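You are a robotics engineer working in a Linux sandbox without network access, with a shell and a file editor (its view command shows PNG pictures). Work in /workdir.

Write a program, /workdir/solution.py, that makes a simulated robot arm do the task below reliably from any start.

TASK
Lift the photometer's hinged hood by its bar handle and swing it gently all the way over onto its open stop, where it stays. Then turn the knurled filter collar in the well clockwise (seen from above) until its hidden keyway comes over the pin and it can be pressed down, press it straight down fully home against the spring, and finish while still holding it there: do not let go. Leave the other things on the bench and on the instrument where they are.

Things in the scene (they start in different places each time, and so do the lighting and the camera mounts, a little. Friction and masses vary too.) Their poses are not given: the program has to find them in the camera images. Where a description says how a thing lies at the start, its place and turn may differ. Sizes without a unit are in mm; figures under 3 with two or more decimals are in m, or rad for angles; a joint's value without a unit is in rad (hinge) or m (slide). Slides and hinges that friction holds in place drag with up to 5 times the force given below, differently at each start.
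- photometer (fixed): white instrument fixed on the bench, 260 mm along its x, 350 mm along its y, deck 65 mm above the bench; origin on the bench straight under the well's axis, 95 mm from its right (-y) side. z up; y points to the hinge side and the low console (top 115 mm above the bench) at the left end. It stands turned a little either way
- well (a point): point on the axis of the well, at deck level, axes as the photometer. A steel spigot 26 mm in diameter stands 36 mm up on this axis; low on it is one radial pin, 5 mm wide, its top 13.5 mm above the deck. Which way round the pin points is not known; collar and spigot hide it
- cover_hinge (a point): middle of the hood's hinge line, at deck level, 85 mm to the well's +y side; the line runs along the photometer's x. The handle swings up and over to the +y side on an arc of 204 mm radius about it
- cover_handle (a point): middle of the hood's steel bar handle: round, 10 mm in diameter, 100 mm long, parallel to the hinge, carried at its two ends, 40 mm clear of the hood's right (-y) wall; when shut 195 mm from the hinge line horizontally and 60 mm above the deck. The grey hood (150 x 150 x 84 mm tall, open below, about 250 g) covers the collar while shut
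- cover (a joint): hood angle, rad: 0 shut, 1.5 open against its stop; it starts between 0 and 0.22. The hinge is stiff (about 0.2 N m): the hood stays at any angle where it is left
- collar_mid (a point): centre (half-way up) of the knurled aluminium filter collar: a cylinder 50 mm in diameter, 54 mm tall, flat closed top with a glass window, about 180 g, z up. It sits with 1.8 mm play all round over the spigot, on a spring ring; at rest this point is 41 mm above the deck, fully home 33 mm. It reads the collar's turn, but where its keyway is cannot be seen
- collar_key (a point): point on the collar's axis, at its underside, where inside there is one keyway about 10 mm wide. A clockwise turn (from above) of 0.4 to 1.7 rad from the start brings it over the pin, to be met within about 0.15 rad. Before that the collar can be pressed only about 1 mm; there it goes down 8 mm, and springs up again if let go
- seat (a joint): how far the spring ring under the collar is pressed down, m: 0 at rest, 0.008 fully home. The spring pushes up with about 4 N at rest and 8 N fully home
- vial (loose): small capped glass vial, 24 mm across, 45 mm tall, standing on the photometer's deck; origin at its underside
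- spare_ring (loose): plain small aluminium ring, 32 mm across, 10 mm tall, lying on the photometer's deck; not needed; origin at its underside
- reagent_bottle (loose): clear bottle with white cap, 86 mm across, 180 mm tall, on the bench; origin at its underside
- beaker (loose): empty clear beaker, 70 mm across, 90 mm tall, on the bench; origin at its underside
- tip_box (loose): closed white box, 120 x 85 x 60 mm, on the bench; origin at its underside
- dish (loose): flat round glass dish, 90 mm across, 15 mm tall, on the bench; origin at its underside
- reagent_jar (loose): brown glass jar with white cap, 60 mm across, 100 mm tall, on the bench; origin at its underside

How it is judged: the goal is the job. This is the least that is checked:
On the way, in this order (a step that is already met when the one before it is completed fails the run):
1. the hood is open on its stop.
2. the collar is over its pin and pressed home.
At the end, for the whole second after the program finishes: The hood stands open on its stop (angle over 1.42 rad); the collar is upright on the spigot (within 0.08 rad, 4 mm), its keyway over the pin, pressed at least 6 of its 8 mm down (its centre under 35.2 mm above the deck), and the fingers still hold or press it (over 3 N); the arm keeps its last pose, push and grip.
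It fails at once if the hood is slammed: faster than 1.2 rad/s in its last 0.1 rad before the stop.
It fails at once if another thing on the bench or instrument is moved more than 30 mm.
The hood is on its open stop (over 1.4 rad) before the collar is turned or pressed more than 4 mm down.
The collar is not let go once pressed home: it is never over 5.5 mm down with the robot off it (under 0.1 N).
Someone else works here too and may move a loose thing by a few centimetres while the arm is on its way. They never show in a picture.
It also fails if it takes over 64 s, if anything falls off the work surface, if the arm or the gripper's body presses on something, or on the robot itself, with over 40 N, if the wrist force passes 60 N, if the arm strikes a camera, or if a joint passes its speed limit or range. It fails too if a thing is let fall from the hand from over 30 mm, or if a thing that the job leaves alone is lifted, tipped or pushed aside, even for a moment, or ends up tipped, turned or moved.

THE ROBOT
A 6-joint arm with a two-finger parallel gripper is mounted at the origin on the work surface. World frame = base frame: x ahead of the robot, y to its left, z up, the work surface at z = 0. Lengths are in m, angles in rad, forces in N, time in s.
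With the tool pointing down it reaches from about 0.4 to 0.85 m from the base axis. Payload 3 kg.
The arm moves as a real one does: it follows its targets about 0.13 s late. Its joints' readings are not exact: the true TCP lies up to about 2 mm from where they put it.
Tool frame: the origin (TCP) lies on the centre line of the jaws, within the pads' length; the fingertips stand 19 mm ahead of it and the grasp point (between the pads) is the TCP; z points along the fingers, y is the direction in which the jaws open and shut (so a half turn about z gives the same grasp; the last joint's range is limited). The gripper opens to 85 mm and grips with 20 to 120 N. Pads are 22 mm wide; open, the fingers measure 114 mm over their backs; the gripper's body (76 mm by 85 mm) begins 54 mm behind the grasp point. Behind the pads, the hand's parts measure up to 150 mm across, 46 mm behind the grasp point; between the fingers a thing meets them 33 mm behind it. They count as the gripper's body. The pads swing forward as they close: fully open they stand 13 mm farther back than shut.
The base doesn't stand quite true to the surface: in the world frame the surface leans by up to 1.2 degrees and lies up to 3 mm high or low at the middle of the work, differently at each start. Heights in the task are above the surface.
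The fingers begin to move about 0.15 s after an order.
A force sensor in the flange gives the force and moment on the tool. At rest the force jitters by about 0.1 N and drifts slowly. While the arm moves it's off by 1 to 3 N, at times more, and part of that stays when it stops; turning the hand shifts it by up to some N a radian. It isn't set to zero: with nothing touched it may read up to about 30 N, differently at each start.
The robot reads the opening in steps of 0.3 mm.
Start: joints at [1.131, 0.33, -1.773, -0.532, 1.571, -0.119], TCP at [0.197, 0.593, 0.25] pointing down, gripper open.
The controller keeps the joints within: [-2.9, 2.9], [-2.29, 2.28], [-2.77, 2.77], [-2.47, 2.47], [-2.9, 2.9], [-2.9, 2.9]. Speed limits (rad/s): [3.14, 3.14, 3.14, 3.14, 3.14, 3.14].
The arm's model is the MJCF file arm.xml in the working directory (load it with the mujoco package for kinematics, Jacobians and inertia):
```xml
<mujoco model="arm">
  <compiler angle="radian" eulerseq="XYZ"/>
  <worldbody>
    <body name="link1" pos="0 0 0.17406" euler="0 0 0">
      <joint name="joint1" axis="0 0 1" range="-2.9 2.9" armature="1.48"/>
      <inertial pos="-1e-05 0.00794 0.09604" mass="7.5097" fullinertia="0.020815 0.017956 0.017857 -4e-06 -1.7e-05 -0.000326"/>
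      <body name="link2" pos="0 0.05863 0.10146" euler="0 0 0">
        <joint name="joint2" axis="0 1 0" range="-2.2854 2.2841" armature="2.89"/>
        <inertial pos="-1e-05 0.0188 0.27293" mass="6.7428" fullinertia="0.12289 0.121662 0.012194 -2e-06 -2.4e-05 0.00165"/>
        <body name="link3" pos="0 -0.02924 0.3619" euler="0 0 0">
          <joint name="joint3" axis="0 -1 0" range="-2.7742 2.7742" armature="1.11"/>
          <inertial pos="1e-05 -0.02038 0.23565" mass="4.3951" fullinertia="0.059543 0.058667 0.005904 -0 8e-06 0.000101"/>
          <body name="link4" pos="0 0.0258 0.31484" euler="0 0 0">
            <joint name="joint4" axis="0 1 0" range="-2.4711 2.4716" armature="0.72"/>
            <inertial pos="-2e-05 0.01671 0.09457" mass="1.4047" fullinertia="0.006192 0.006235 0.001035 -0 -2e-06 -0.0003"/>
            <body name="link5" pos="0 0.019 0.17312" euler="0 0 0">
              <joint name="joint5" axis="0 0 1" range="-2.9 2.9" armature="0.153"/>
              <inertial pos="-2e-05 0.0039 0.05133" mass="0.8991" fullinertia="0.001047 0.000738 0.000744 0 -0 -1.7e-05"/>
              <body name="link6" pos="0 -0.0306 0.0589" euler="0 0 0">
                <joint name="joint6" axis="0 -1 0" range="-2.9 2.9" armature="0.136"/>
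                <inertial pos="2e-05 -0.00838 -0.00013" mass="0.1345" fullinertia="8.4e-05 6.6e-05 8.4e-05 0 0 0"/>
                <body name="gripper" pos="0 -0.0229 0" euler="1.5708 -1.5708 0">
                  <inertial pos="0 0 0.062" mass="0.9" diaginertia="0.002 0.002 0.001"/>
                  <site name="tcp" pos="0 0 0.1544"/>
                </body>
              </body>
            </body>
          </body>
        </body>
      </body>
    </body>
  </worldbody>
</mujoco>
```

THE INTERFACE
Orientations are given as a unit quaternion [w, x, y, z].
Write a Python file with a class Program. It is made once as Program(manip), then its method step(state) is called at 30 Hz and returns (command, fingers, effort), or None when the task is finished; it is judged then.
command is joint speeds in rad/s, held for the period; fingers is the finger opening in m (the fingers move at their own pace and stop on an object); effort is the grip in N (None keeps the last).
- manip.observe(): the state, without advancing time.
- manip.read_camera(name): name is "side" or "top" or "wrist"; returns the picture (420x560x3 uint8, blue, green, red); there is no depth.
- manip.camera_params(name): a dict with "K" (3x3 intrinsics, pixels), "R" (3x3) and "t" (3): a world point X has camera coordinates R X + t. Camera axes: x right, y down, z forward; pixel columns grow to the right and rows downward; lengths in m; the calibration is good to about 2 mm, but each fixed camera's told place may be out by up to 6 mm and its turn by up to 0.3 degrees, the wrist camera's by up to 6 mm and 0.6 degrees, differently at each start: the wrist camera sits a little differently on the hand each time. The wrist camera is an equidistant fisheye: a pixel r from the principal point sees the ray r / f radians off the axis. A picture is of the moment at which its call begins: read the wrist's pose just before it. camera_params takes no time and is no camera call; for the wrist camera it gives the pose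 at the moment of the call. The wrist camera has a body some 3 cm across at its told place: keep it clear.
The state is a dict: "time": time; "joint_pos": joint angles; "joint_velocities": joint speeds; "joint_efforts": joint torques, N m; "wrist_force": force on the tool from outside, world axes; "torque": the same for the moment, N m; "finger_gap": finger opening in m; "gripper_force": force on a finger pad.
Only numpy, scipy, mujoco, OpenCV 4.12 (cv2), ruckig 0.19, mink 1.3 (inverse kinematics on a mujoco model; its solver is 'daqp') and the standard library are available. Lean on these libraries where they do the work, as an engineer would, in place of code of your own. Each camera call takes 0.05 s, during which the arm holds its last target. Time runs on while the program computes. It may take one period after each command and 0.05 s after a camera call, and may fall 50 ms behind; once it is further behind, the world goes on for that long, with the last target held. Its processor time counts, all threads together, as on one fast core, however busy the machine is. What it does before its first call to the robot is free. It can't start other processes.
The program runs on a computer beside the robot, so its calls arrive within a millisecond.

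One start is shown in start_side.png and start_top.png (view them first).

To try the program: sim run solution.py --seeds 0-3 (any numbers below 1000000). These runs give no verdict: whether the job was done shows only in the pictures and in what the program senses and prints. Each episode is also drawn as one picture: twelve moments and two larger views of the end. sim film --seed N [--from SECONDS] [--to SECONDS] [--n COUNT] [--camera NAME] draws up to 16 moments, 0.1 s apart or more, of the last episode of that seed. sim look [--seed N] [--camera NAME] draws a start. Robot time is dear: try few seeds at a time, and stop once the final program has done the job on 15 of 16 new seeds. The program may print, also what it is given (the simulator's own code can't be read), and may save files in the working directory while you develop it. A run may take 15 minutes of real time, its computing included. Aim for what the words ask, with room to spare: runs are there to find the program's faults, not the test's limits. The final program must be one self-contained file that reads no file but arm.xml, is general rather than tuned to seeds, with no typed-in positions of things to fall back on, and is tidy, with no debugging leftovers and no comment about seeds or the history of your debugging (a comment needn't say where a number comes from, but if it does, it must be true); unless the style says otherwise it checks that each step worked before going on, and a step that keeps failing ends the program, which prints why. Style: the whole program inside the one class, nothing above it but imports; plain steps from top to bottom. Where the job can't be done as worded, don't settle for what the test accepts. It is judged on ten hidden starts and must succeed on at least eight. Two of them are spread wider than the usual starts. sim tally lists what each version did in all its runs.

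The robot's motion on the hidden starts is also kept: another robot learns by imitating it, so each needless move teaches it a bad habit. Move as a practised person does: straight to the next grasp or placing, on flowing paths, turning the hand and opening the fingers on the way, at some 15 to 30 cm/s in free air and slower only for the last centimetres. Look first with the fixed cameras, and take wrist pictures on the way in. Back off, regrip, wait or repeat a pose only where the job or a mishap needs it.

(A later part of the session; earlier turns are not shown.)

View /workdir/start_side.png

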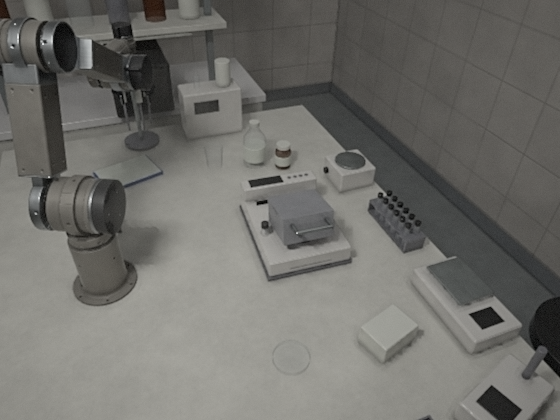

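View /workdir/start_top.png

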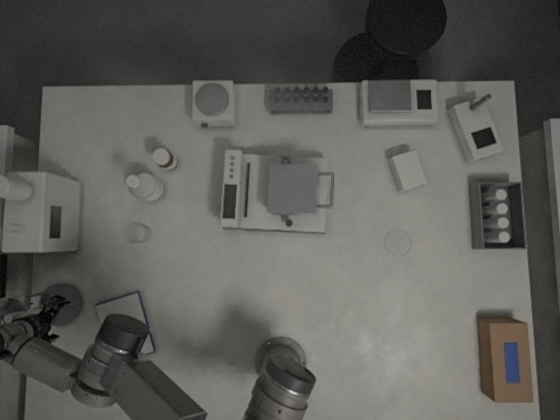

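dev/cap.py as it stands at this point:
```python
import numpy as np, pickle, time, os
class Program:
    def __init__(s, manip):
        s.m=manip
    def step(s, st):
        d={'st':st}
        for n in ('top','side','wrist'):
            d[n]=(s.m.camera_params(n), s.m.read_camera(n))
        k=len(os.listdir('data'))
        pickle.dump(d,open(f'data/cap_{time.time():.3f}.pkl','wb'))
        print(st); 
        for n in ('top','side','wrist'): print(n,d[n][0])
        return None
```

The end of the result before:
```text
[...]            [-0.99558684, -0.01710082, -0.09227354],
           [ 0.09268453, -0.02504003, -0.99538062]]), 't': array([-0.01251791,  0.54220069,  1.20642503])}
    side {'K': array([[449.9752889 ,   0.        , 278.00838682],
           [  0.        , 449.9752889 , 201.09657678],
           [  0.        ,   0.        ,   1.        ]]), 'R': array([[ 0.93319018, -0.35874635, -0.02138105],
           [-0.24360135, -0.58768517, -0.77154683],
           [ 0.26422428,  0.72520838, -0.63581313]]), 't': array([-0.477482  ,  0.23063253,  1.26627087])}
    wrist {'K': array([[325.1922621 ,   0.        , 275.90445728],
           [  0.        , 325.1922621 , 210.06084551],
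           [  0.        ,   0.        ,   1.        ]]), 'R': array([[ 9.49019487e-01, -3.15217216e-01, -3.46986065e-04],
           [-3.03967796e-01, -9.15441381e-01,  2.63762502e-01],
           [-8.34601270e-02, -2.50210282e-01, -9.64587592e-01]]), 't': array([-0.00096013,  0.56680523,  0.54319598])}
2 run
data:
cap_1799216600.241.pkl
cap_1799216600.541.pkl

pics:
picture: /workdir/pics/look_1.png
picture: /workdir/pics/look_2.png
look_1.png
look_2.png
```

```bash
cd /workdir; sim run dev/cap.py --seeds 2-23 >/dev/null; python -c "
import cv2,glob,pickle,numpy as np
fs=sorted(glob.glob('data/cap_*')); print(len(fs))
for n in ('top','side'):
    ims=[pickle.load(open(f,'rb'))[n][1] for f in fs]
    b={'top':(170,100,410,290),'side':(190,130,430,320)}[n]
    ims=[cv2.resize(i[b[1]:b[3],b[0]:b[2]],None,fx=1.3,fy=1.3) for i in ims]
    cv2.imwrite(f'/tmp/{n}.png',np.vstack([np.hstack(ims[i:i+6]) for i in range(0,24,6)]))
"
```

View /tmp/top.png

View /tmp/side.png

View /workdir/pics/look_2.png

```text
24
```

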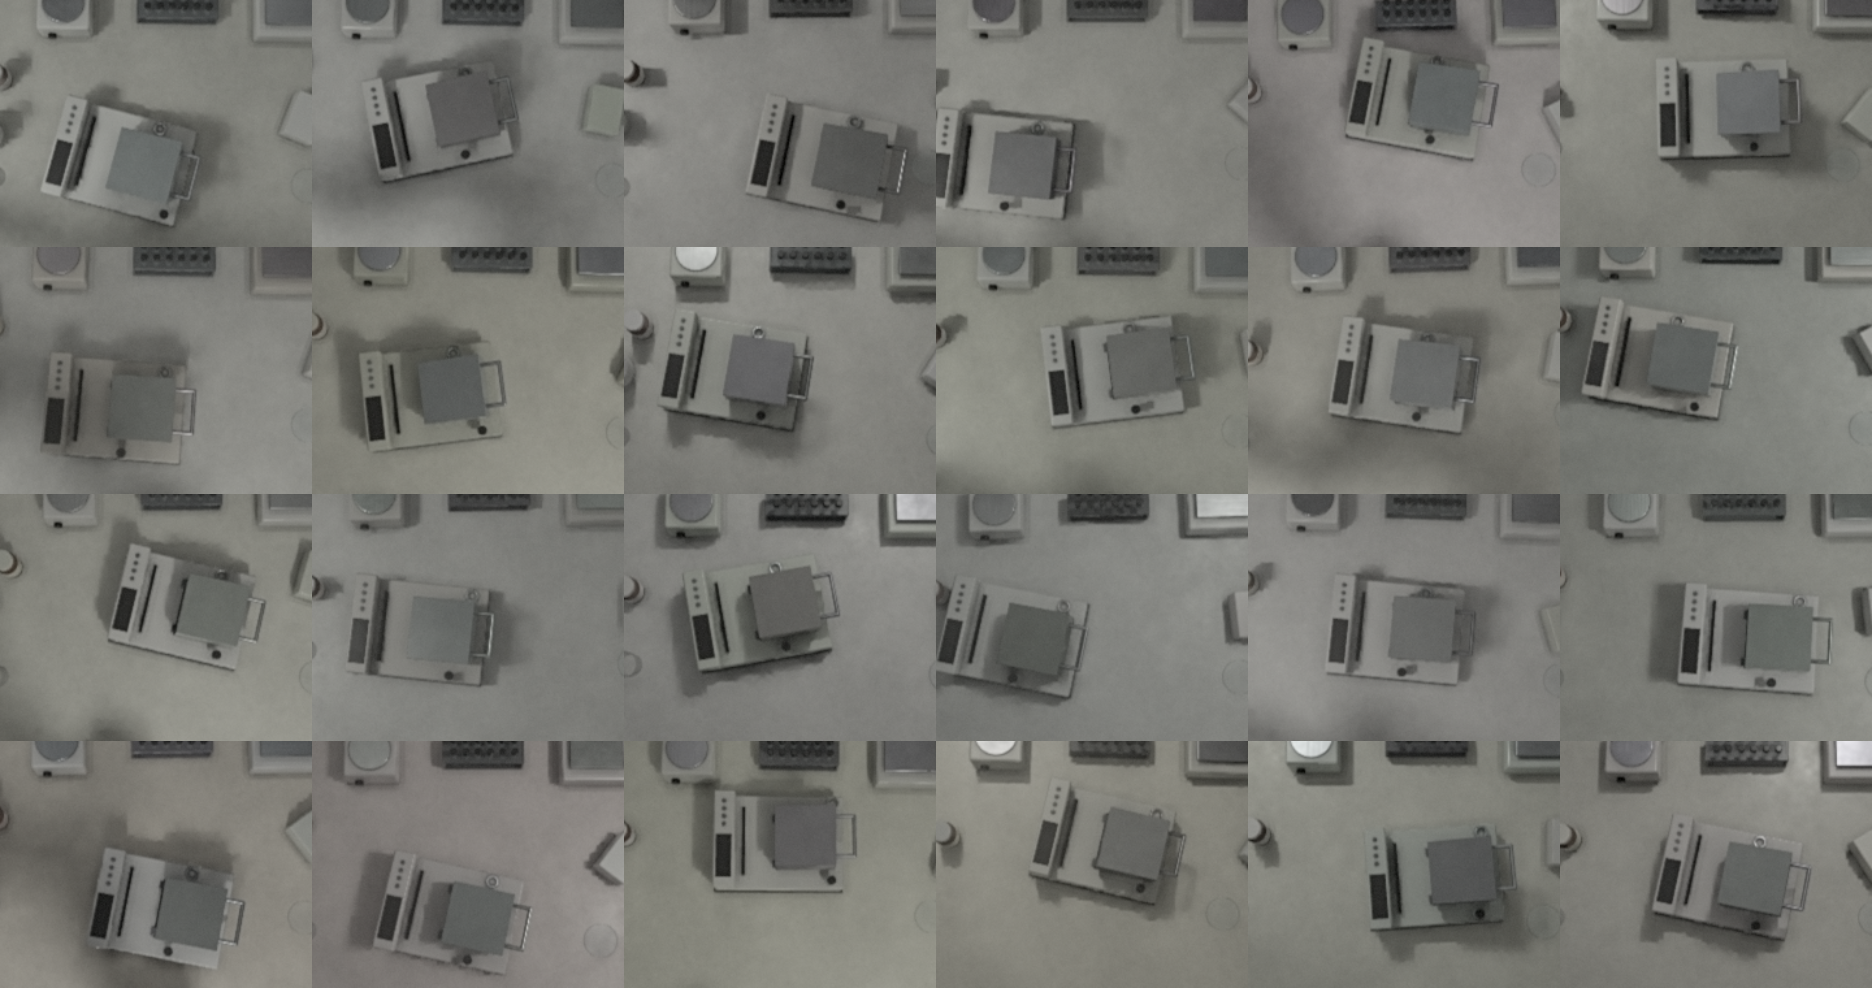

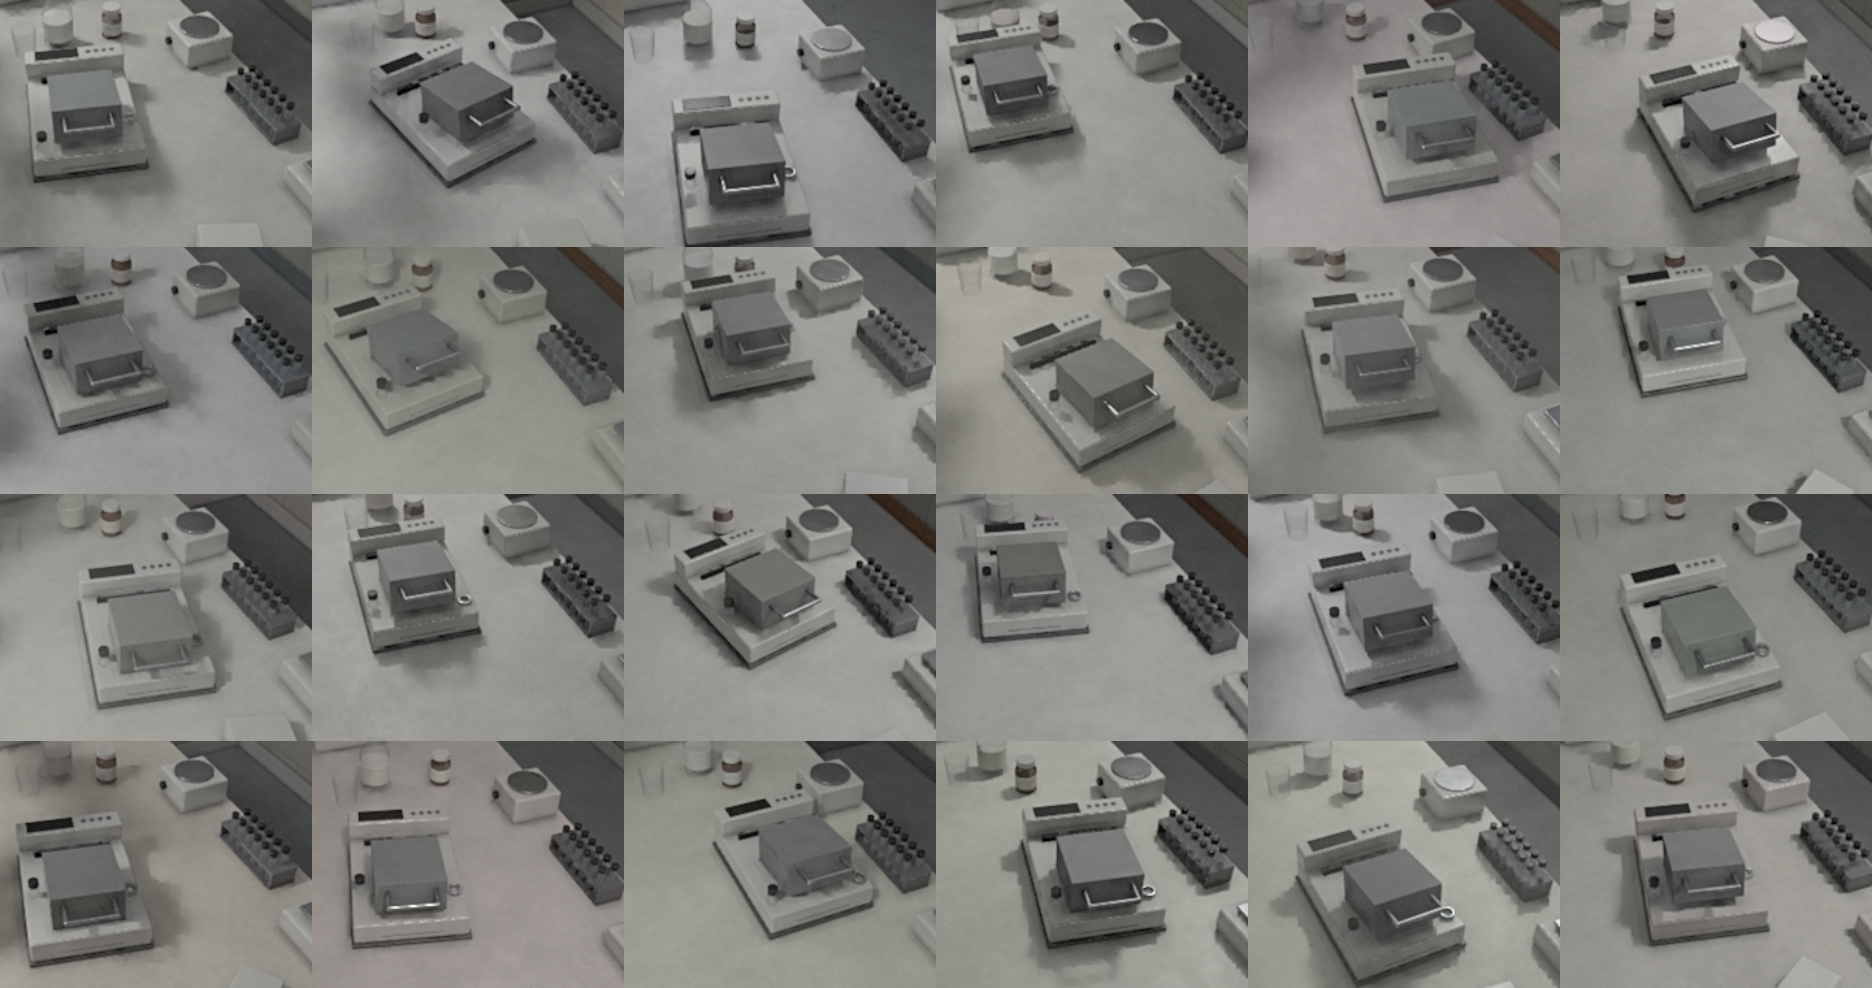

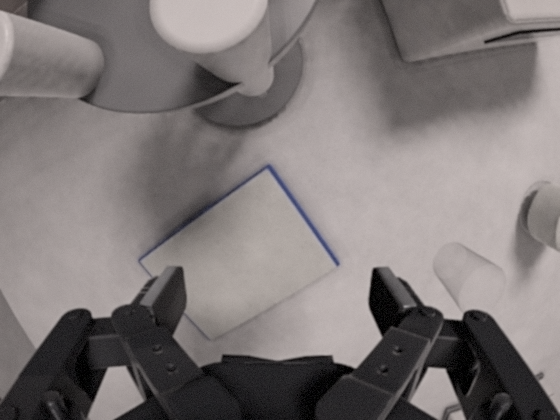

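```bash
cd /workdir; cat > dev/survey.py <<'E'
import numpy as np, pickle, time, mujoco
from scipy.spatial.transform import Rotation as Rot
class Program:
    def __init__(s, manip):
        s.m=manip; s.M=mujoco.MjModel.from_xml_path('arm.xml'); s.D=mujoco.MjData(s.M); s.g=s.run(); s.log=[]; s.pics=[]; s.gap=0.085
    def fk(s,q):
        s.D.qpos[:]=q; mujoco.mj_kinematics(s.M,s.D); mujoco.mj_comPos(s.M,s.D)
        return s.D.site_xpos[0].copy(), s.D.site_xmat[0].reshape(3,3).copy()
    def ik(s,p,R,q):
        q=q.copy()
        for i in range(50):
            p0,R0=s.fk(q); J=np.zeros((6,6)); mujoco.mj_jacSite(s.M,s.D,J[:3],J[3:],0)
            e=np.r_[p-p0,Rot.from_matrix(R@R0.T).as_rotvec()]
            d=np.linalg.solve(J,e); q+=d*min(1,0.3/(abs(d).max()+1e-9))
        return q
    def step(s,st):
        s.st=st
        v=next(s.g,None)
        if v is None:
            pickle.dump((s.log,s.pics),open(f'data/survey_{time.time():.1f}.pkl','wb')); return None
        s.log.append((st,s.q.copy(),v)); s.q=s.q+v/30
        return v,s.gap,20
    def run(s):
        s.q=s.st['joint_pos'].copy()
        p,R=s.fk(s.q); print(p,R); c=s.m.camera_params('wrist'); print('cam in tool',R.T@(-c['R'].T@c['t']-p), c['R']@R)
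        for n in ('top','side'): s.pics.append((n,s.q,s.m.camera_params(n),s.m.read_camera(n)))
        R0=s.fk(np.array([0,0.33,-1.773,-0.532,1.571,0]))[1]; print(R0)
        for p,rx,rz,T,g in (((0.52,0.17,0.30),0,0,2.2,.085),((0.52,0.0,0.28),0,0,1.2,.06),((0.53,-0.12,0.24),0.7,0,1.5,.04),((0.56,-0.0,0.28),0,-1.57,2,0.02),((0.45,0.05,0.27),0,0,2,0.0)):
            R=Rot.from_euler('zx',[rz,rx]).as_matrix()@R0
            q0=s.q.copy(); q1=s.ik(np.array(p),R,q0); n=int(T*30); s.gap=g
            for i in range(1,n+1):
                u=i/n; u=u**3*(10-15*u+6*u*u)
                yield (q0+(q1-q0)*u-s.q)*30
                if i==n//2:
                    st=s.m.observe(); s.pics.append(('wristm',st,s.m.camera_params('wrist'),s.m.read_camera('wrist')))
            for i in range(12): yield np.zeros(6)
            st=s.m.observe(); print(np.round(q1,3),np.round(st['joint_pos']-q1,4),st['wrist_force'],st['finger_gap'])
            s.pics.append(('wrist',st,s.m.camera_params('wrist'),s.m.read_camera('wrist')))
E
sim run dev/survey.py --seeds 5; python -c "
import cv2,glob,pickle,numpy as np
log,pics=pickle.load(open(sorted(glob.glob('data/survey_*'))[-1],'rb'))
ims=[p[3] for p in pics if p[0]=='wrist']+[pics[2][3]]
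cv2.imwrite('/tmp/a.png',np.vstack([np.hstack(ims[:3]),np.hstack(ims[3:])]))
import matplotlib; 
"
```

View /tmp/a.png

```text
seed 5: ran (12.8 s)
  peaks (forces smoothed over 0.04 s; joint_speed as a share of its limit): {'wrist_N': 2.39, 'joint_speed': 0.61}
  printed:
    [0.19692834 0.59295088 0.24975497] [[ 3.15182153e-01  9.49031060e-01 -5.06769613e-04]
     [ 9.49030542e-01 -3.15182518e-01 -1.00575995e-03]
     [-1.11422235e-03 -1.63942254e-04 -9.99999366e-01]]
    cam in tool [ 0.06508149  0.00119293 -0.12477866] [[-1.63219490e-04  9.99999970e-01  1.81670784e-04]
     [-9.64881770e-01 -1.09765411e-04 -2.62684520e-01]
     [-2.62684492e-01 -2.18166061e-04  9.64881760e-01]]
    [[ 9.99999979e-01 -3.71543593e-06 -2.03673186e-04]
     [-3.67320503e-06 -9.99999978e-01  2.07346409e-04]
     [-2.03673952e-04 -2.07345656e-04 -9.99999958e-01]]
    [ 0.18   0.063 -1.929 -0.421  1.571  0.18 ] [ 0.     -0.0005  0.0005 -0.0004 -0.0002 -0.0001] [ 3.77256578 -6.42832127 -0.73861522] 0.084836
    [-0.143  0.015 -2.05  -0.494  1.571 -0.143] [-0.     -0.0005  0.0004  0.0002 -0.0001  0.0002] [ 4.16573527 -6.13887493 -0.7807899 ] 0.06012
    [-5.730e-01  2.400e-01 -1.762e+00 -2.000e-03  2.143e+00 -7.010e-01] [ 0.0001 -0.0008  0.     -0.0006 -0.      0.    ] [  4.08738118 -10.04589045  -1.50593465] 0.04008
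    [-0.133  0.123 -1.933 -0.485  1.571  1.437] [-0.0008  0.0004  0.0014  0.0008  0.0008 -0.0004] [  3.17770071 -10.55577997  -0.97158415] 0.02004
    [-0.054 -0.166 -2.249 -0.513  1.571 -0.054] [-0.0001 -0.0005  0.0004 -0.0003  0.0001  0.0004] [ 4.82614588 -6.46418152 -1.37772345] 0.0
seed 5 drawn, picture: /workdir/pics/film_25_5.png
1 run
Traceback (most recent call last):
  File "<string>", line 6, in <module>
    import matplotlib;
    ^^^^^^^^^^^^^^^^^
ModuleNotFoundError: No module named 'matplotlib'
```

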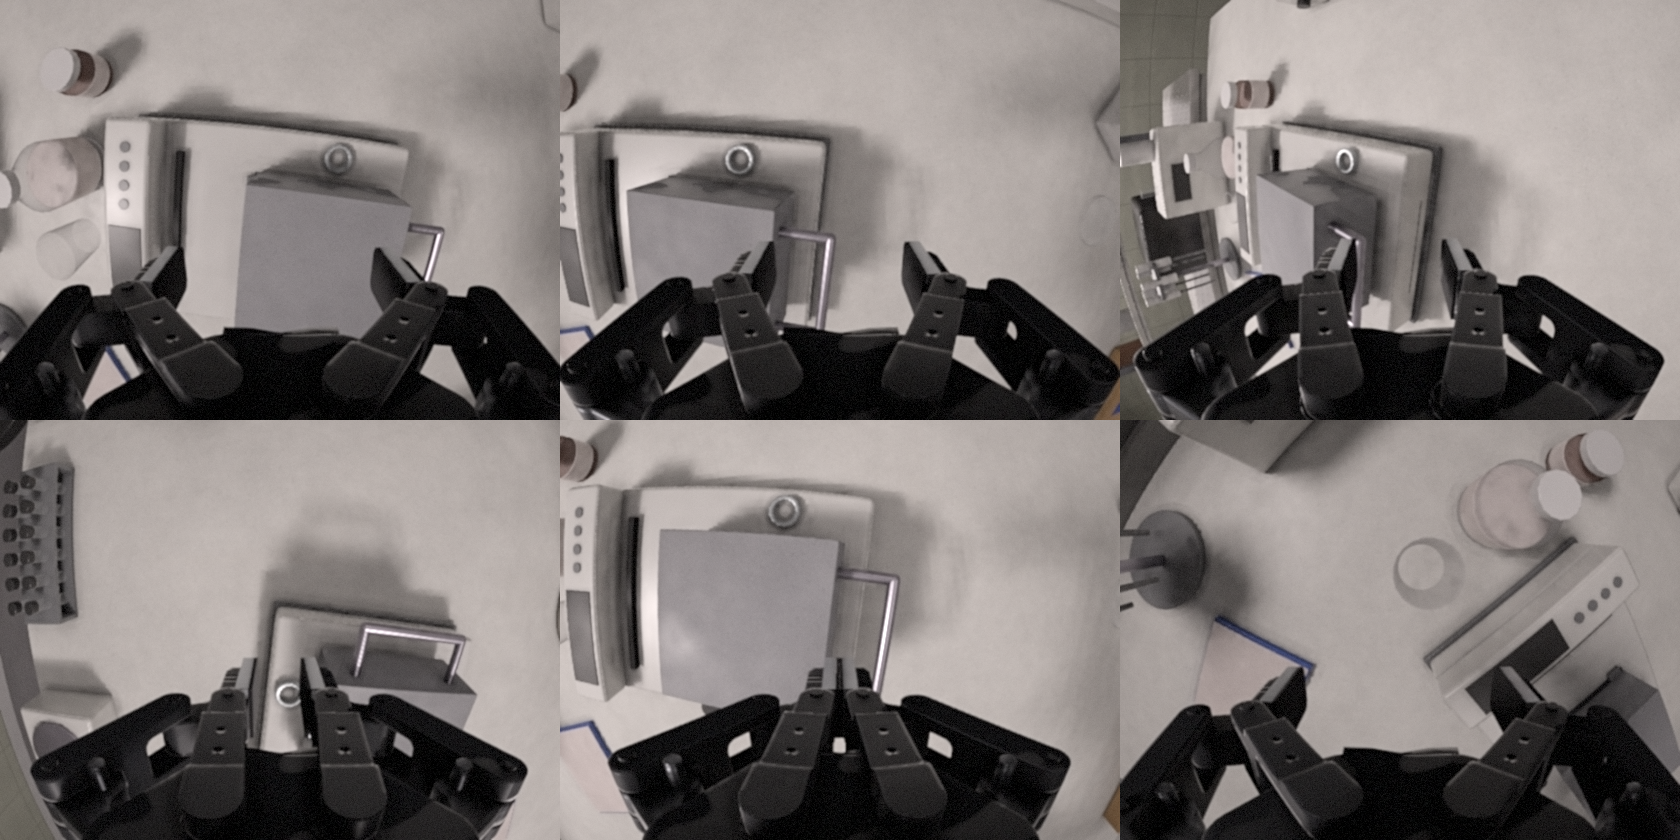

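```bash
cd /workdir; cat > dev/u.py <<'E'
import cv2,glob,pickle,numpy as np
from scipy.spatial.transform import Rotation as Rot
def proj(c,X,fish):
    Y=X@c['R'].T+c['t']; K=c['K']
    if fish:
        r=np.hypot(Y[...,0],Y[...,1])+1e-12; s=np.arctan2(r,Y[...,2])/r
    else: s=1/Y[...,2]
    return Y[...,:2]*s[...,None]*K[0,0]+K[:2,2]
def rect(c,im,fish,z,pose,ext=(-.16,.16,-.15,.29),res=.0005):
    xs=np.arange(ext[1],ext[0],-res); ys=np.arange(ext[3],ext[2],-res)
    X=np.stack(np.broadcast_arrays(xs[:,None],ys[None],z),-1)
    X=X@Rot.from_euler('z',pose[2]).as_matrix().T+[pose[0],pose[1],0]
    uv=proj(c,X,fish).astype('f4'); o=cv2.remap(im,uv[...,0],uv[...,1],cv2.INTER_CUBIC)
    o=cv2.convertScaleAbs(o,alpha=1.3)
    for x in np.arange(-.15,.151,.05):
        r=int(round((ext[1]-x)/res)); cv2.putText(o,f'{x*1e3:.0f}',(0,r),0,.4,(0,0,255))
        for y in np.arange(-.1,.26,.05):
            k=int(round((ext[3]-y)/res)); cv2.drawMarker(o,(k,r),(0,0,255),0,7); cv2.putText(o,f'{y*1e3:.0f}',(k,10),0,.4,(0,0,255))
    return o
E
cd dev; python -c "
from u import *
log,pics=pickle.load(open(sorted(glob.glob('../data/survey_*'))[-1],'rb'))
W=[p for p in pics if p[0]=='wrist']
pose=(0.475,0.03,-0.07)
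ims=[rect(pics[0][2],pics[0][3],0,.115,pose),rect(W[4][2],W[4][3],1,.115,pose),rect(pics[1][2],pics[1][3],0,.065,pose),rect(W[0][2],W[0][3],1,.065,pose)]
cv2.imwrite('/tmp/a.png',np.vstack([np.hstack(ims[:2]),np.hstack(ims[2:])]))
"
```

View /tmp/a.png

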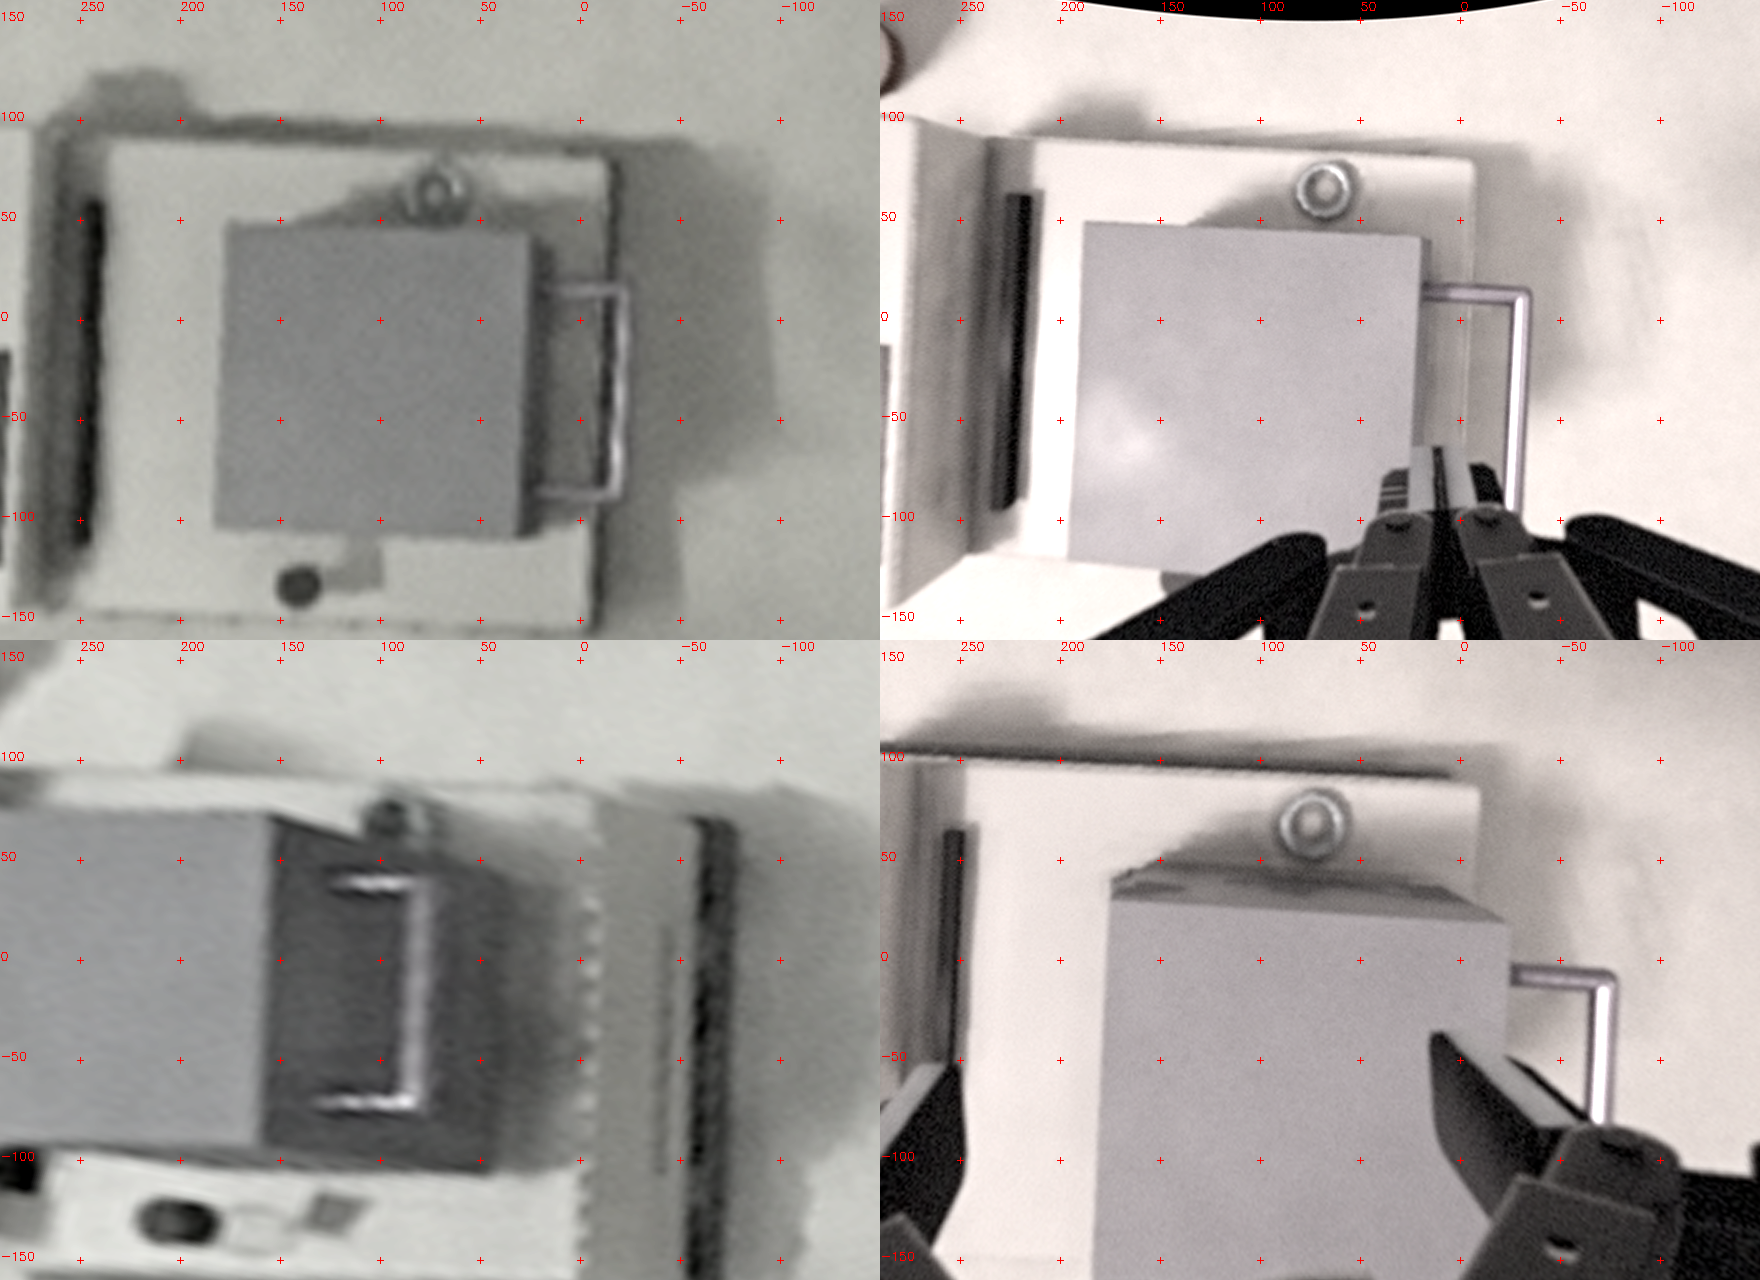

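```bash
cd /workdir/dev; python -c "
from u import *
log,pics=pickle.load(open(sorted(glob.glob('../data/survey_*'))[-1],'rb'))
W=[p for p in pics if p[0]=='wrist']
pose=(0.448,0.122,-0.105)
ims=[rect(pics[0][2],pics[0][3],0,.115,pose),rect(W[4][2],W[4][3],1,.115,pose),rect(pics[1][2],pics[1][3],0,.115,pose),rect(W[0][2],W[0][3],1,.115,pose)]
cv2.imwrite('/tmp/a.png',np.vstack([np.hstack(ims[:2]),np.hstack(ims[2:])]))
ims=[rect(pics[0][2],pics[0][3],0,.065,pose),rect(W[4][2],W[4][3],1,.065,pose),rect(W[1][2],W[1][3],1,.065,pose),rect(W[0][2],W[0][3],1,.065,pose)]
cv2.imwrite('/tmp/b.png',np.vstack([np.hstack(ims[:2]),np.hstack(ims[2:])]))
"
```

View /tmp/a.png

View /tmp/b.png

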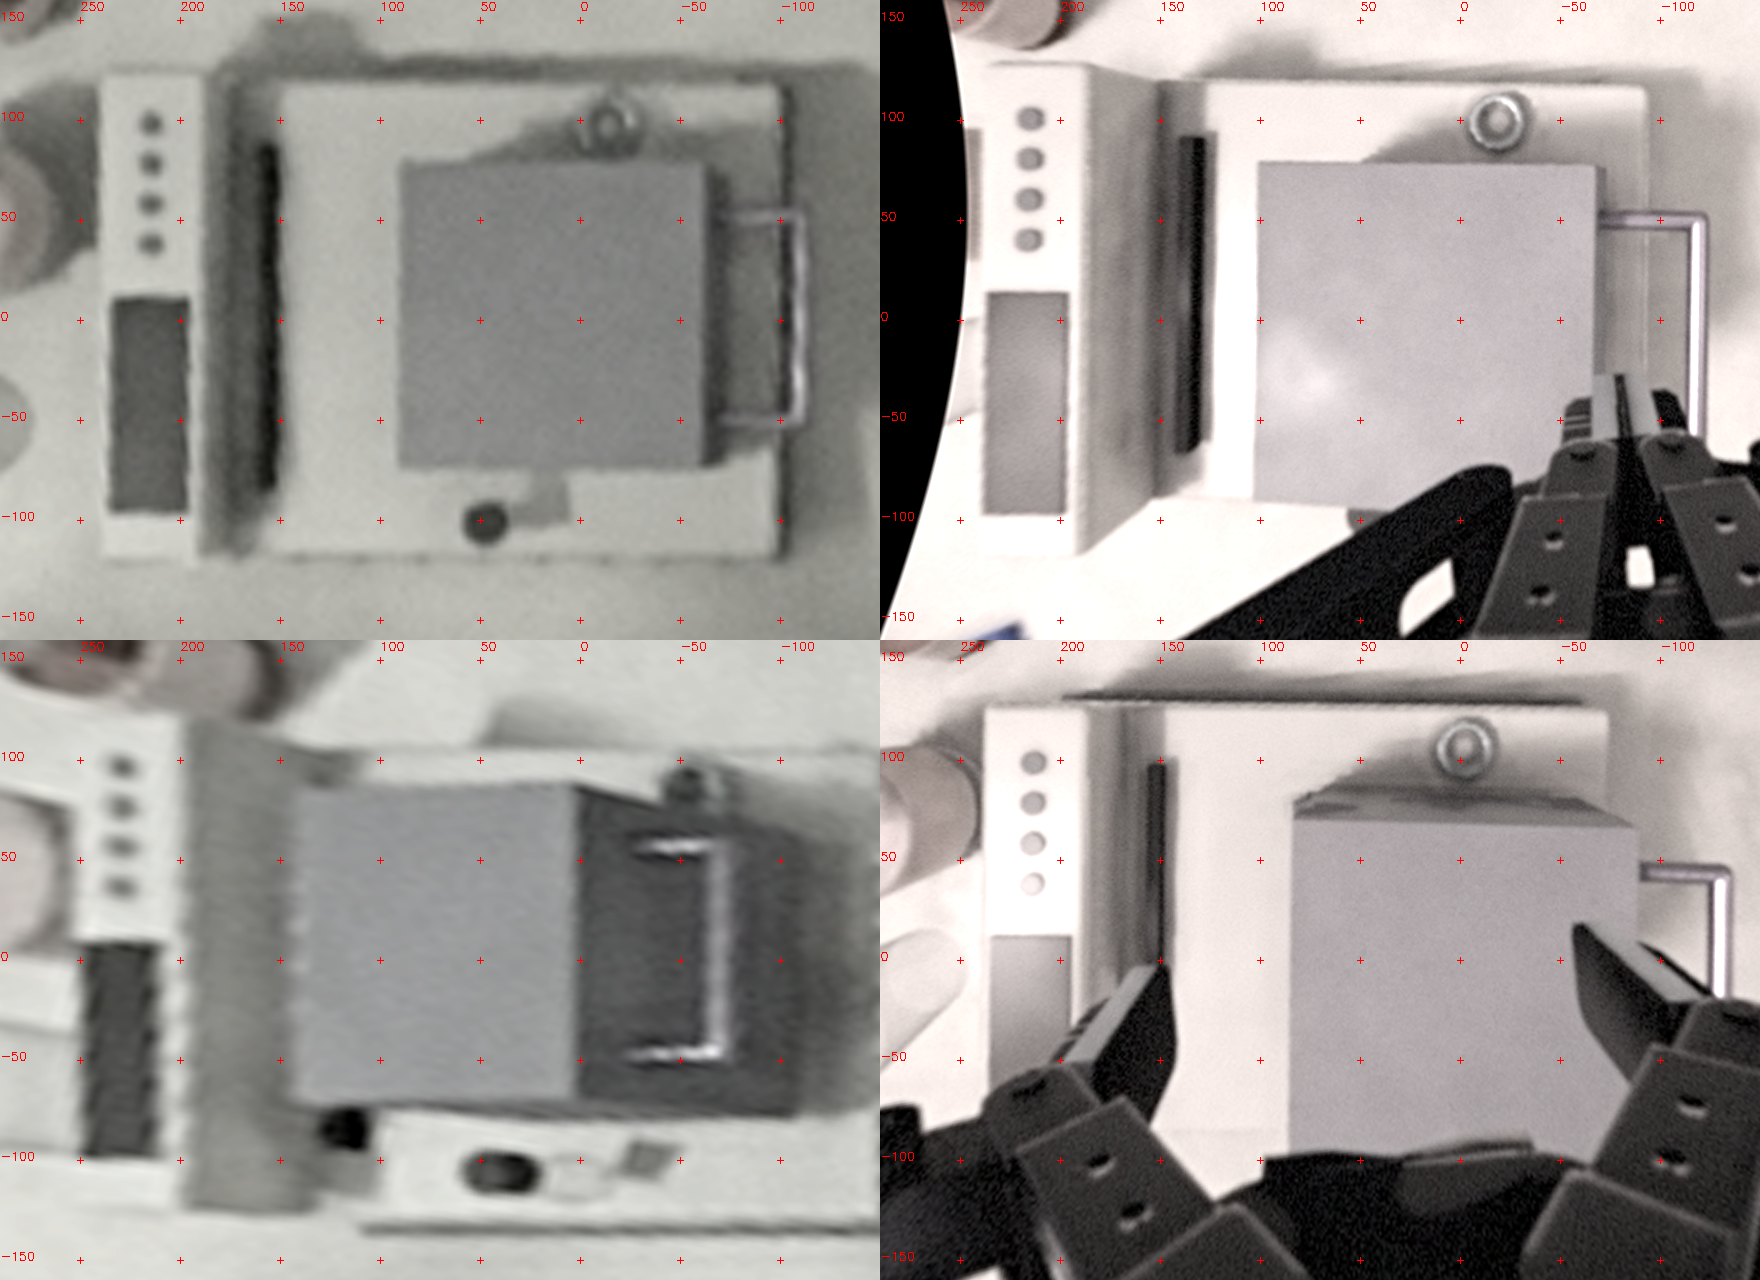

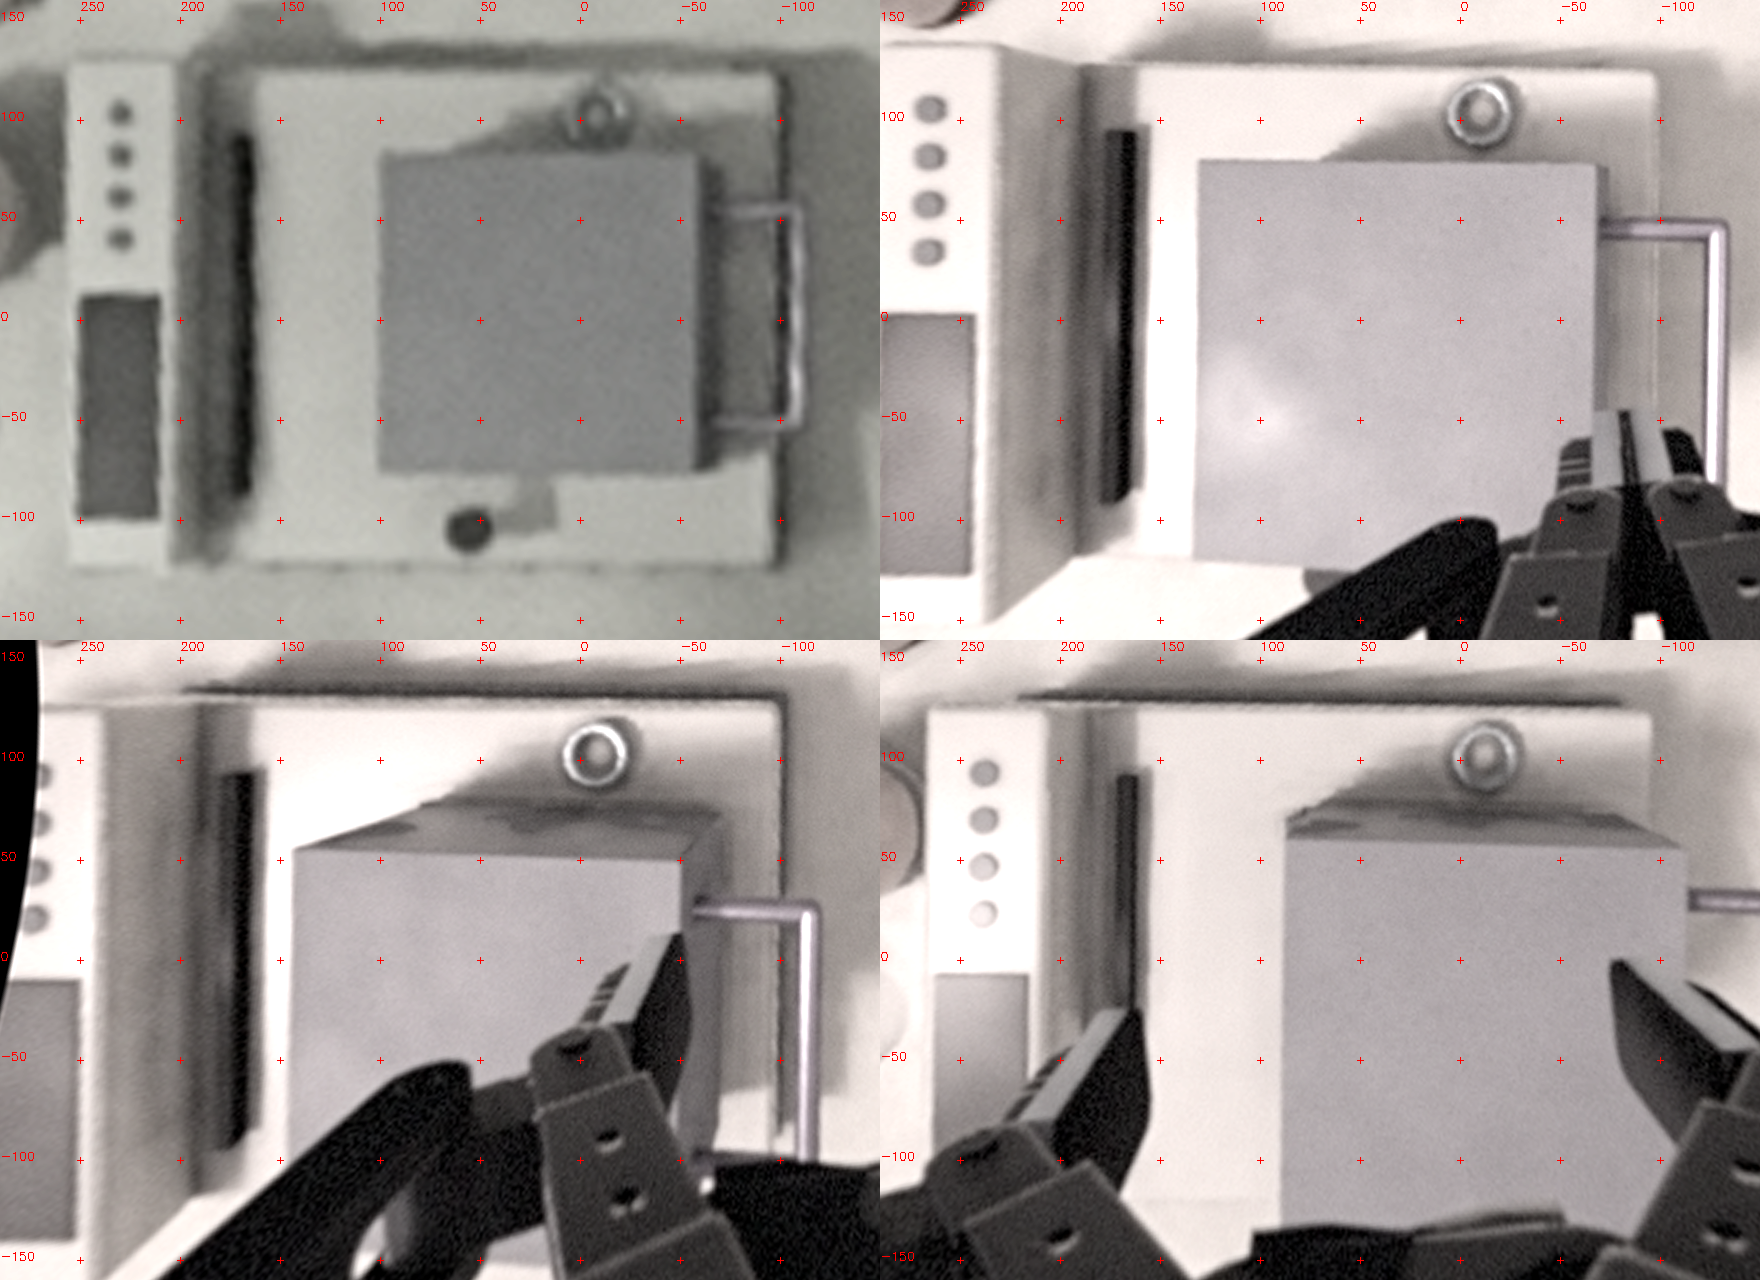

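```bash
cd /workdir/dev; python -c "
from u import *
import mujoco
M=mujoco.MjModel.from_xml_path('../arm.xml');D=mujoco.MjData(M)
ims=[]
for f in sorted(glob.glob('../data/cap_*'))[:12]:
    d=pickle.load(open(f,'rb')); c,im=d['wrist']; D.qpos[:]=d['st']['joint_pos']; mujoco.mj_kinematics(M,D)
    p,R=D.site_xpos[0],D.site_xmat[0].reshape(3,3)
    o=cv2.resize(im[220:340,120:430],None,fx=2,fy=2,interpolation=cv2.INTER_CUBIC); o=(255*(o/255)**.6).astype('u1')
    for s in (1,-1):
        P=np.array([[-.011,s*.0427,.006],[.011,s*.0427,.006],[.011,s*.05,.006]])
        uv=(proj(c,P@R.T+p,1)-[120,220]+.5)*2-.5
        cv2.polylines(o,[uv.round().astype(int)],0,(0,0,255))
    ims.append(o)
cv2.imwrite('/tmp/a.png',np.vstack([np.hstack(ims[i:i+3]) for i in range(0,12,3)]))
"
```

View /tmp/a.png

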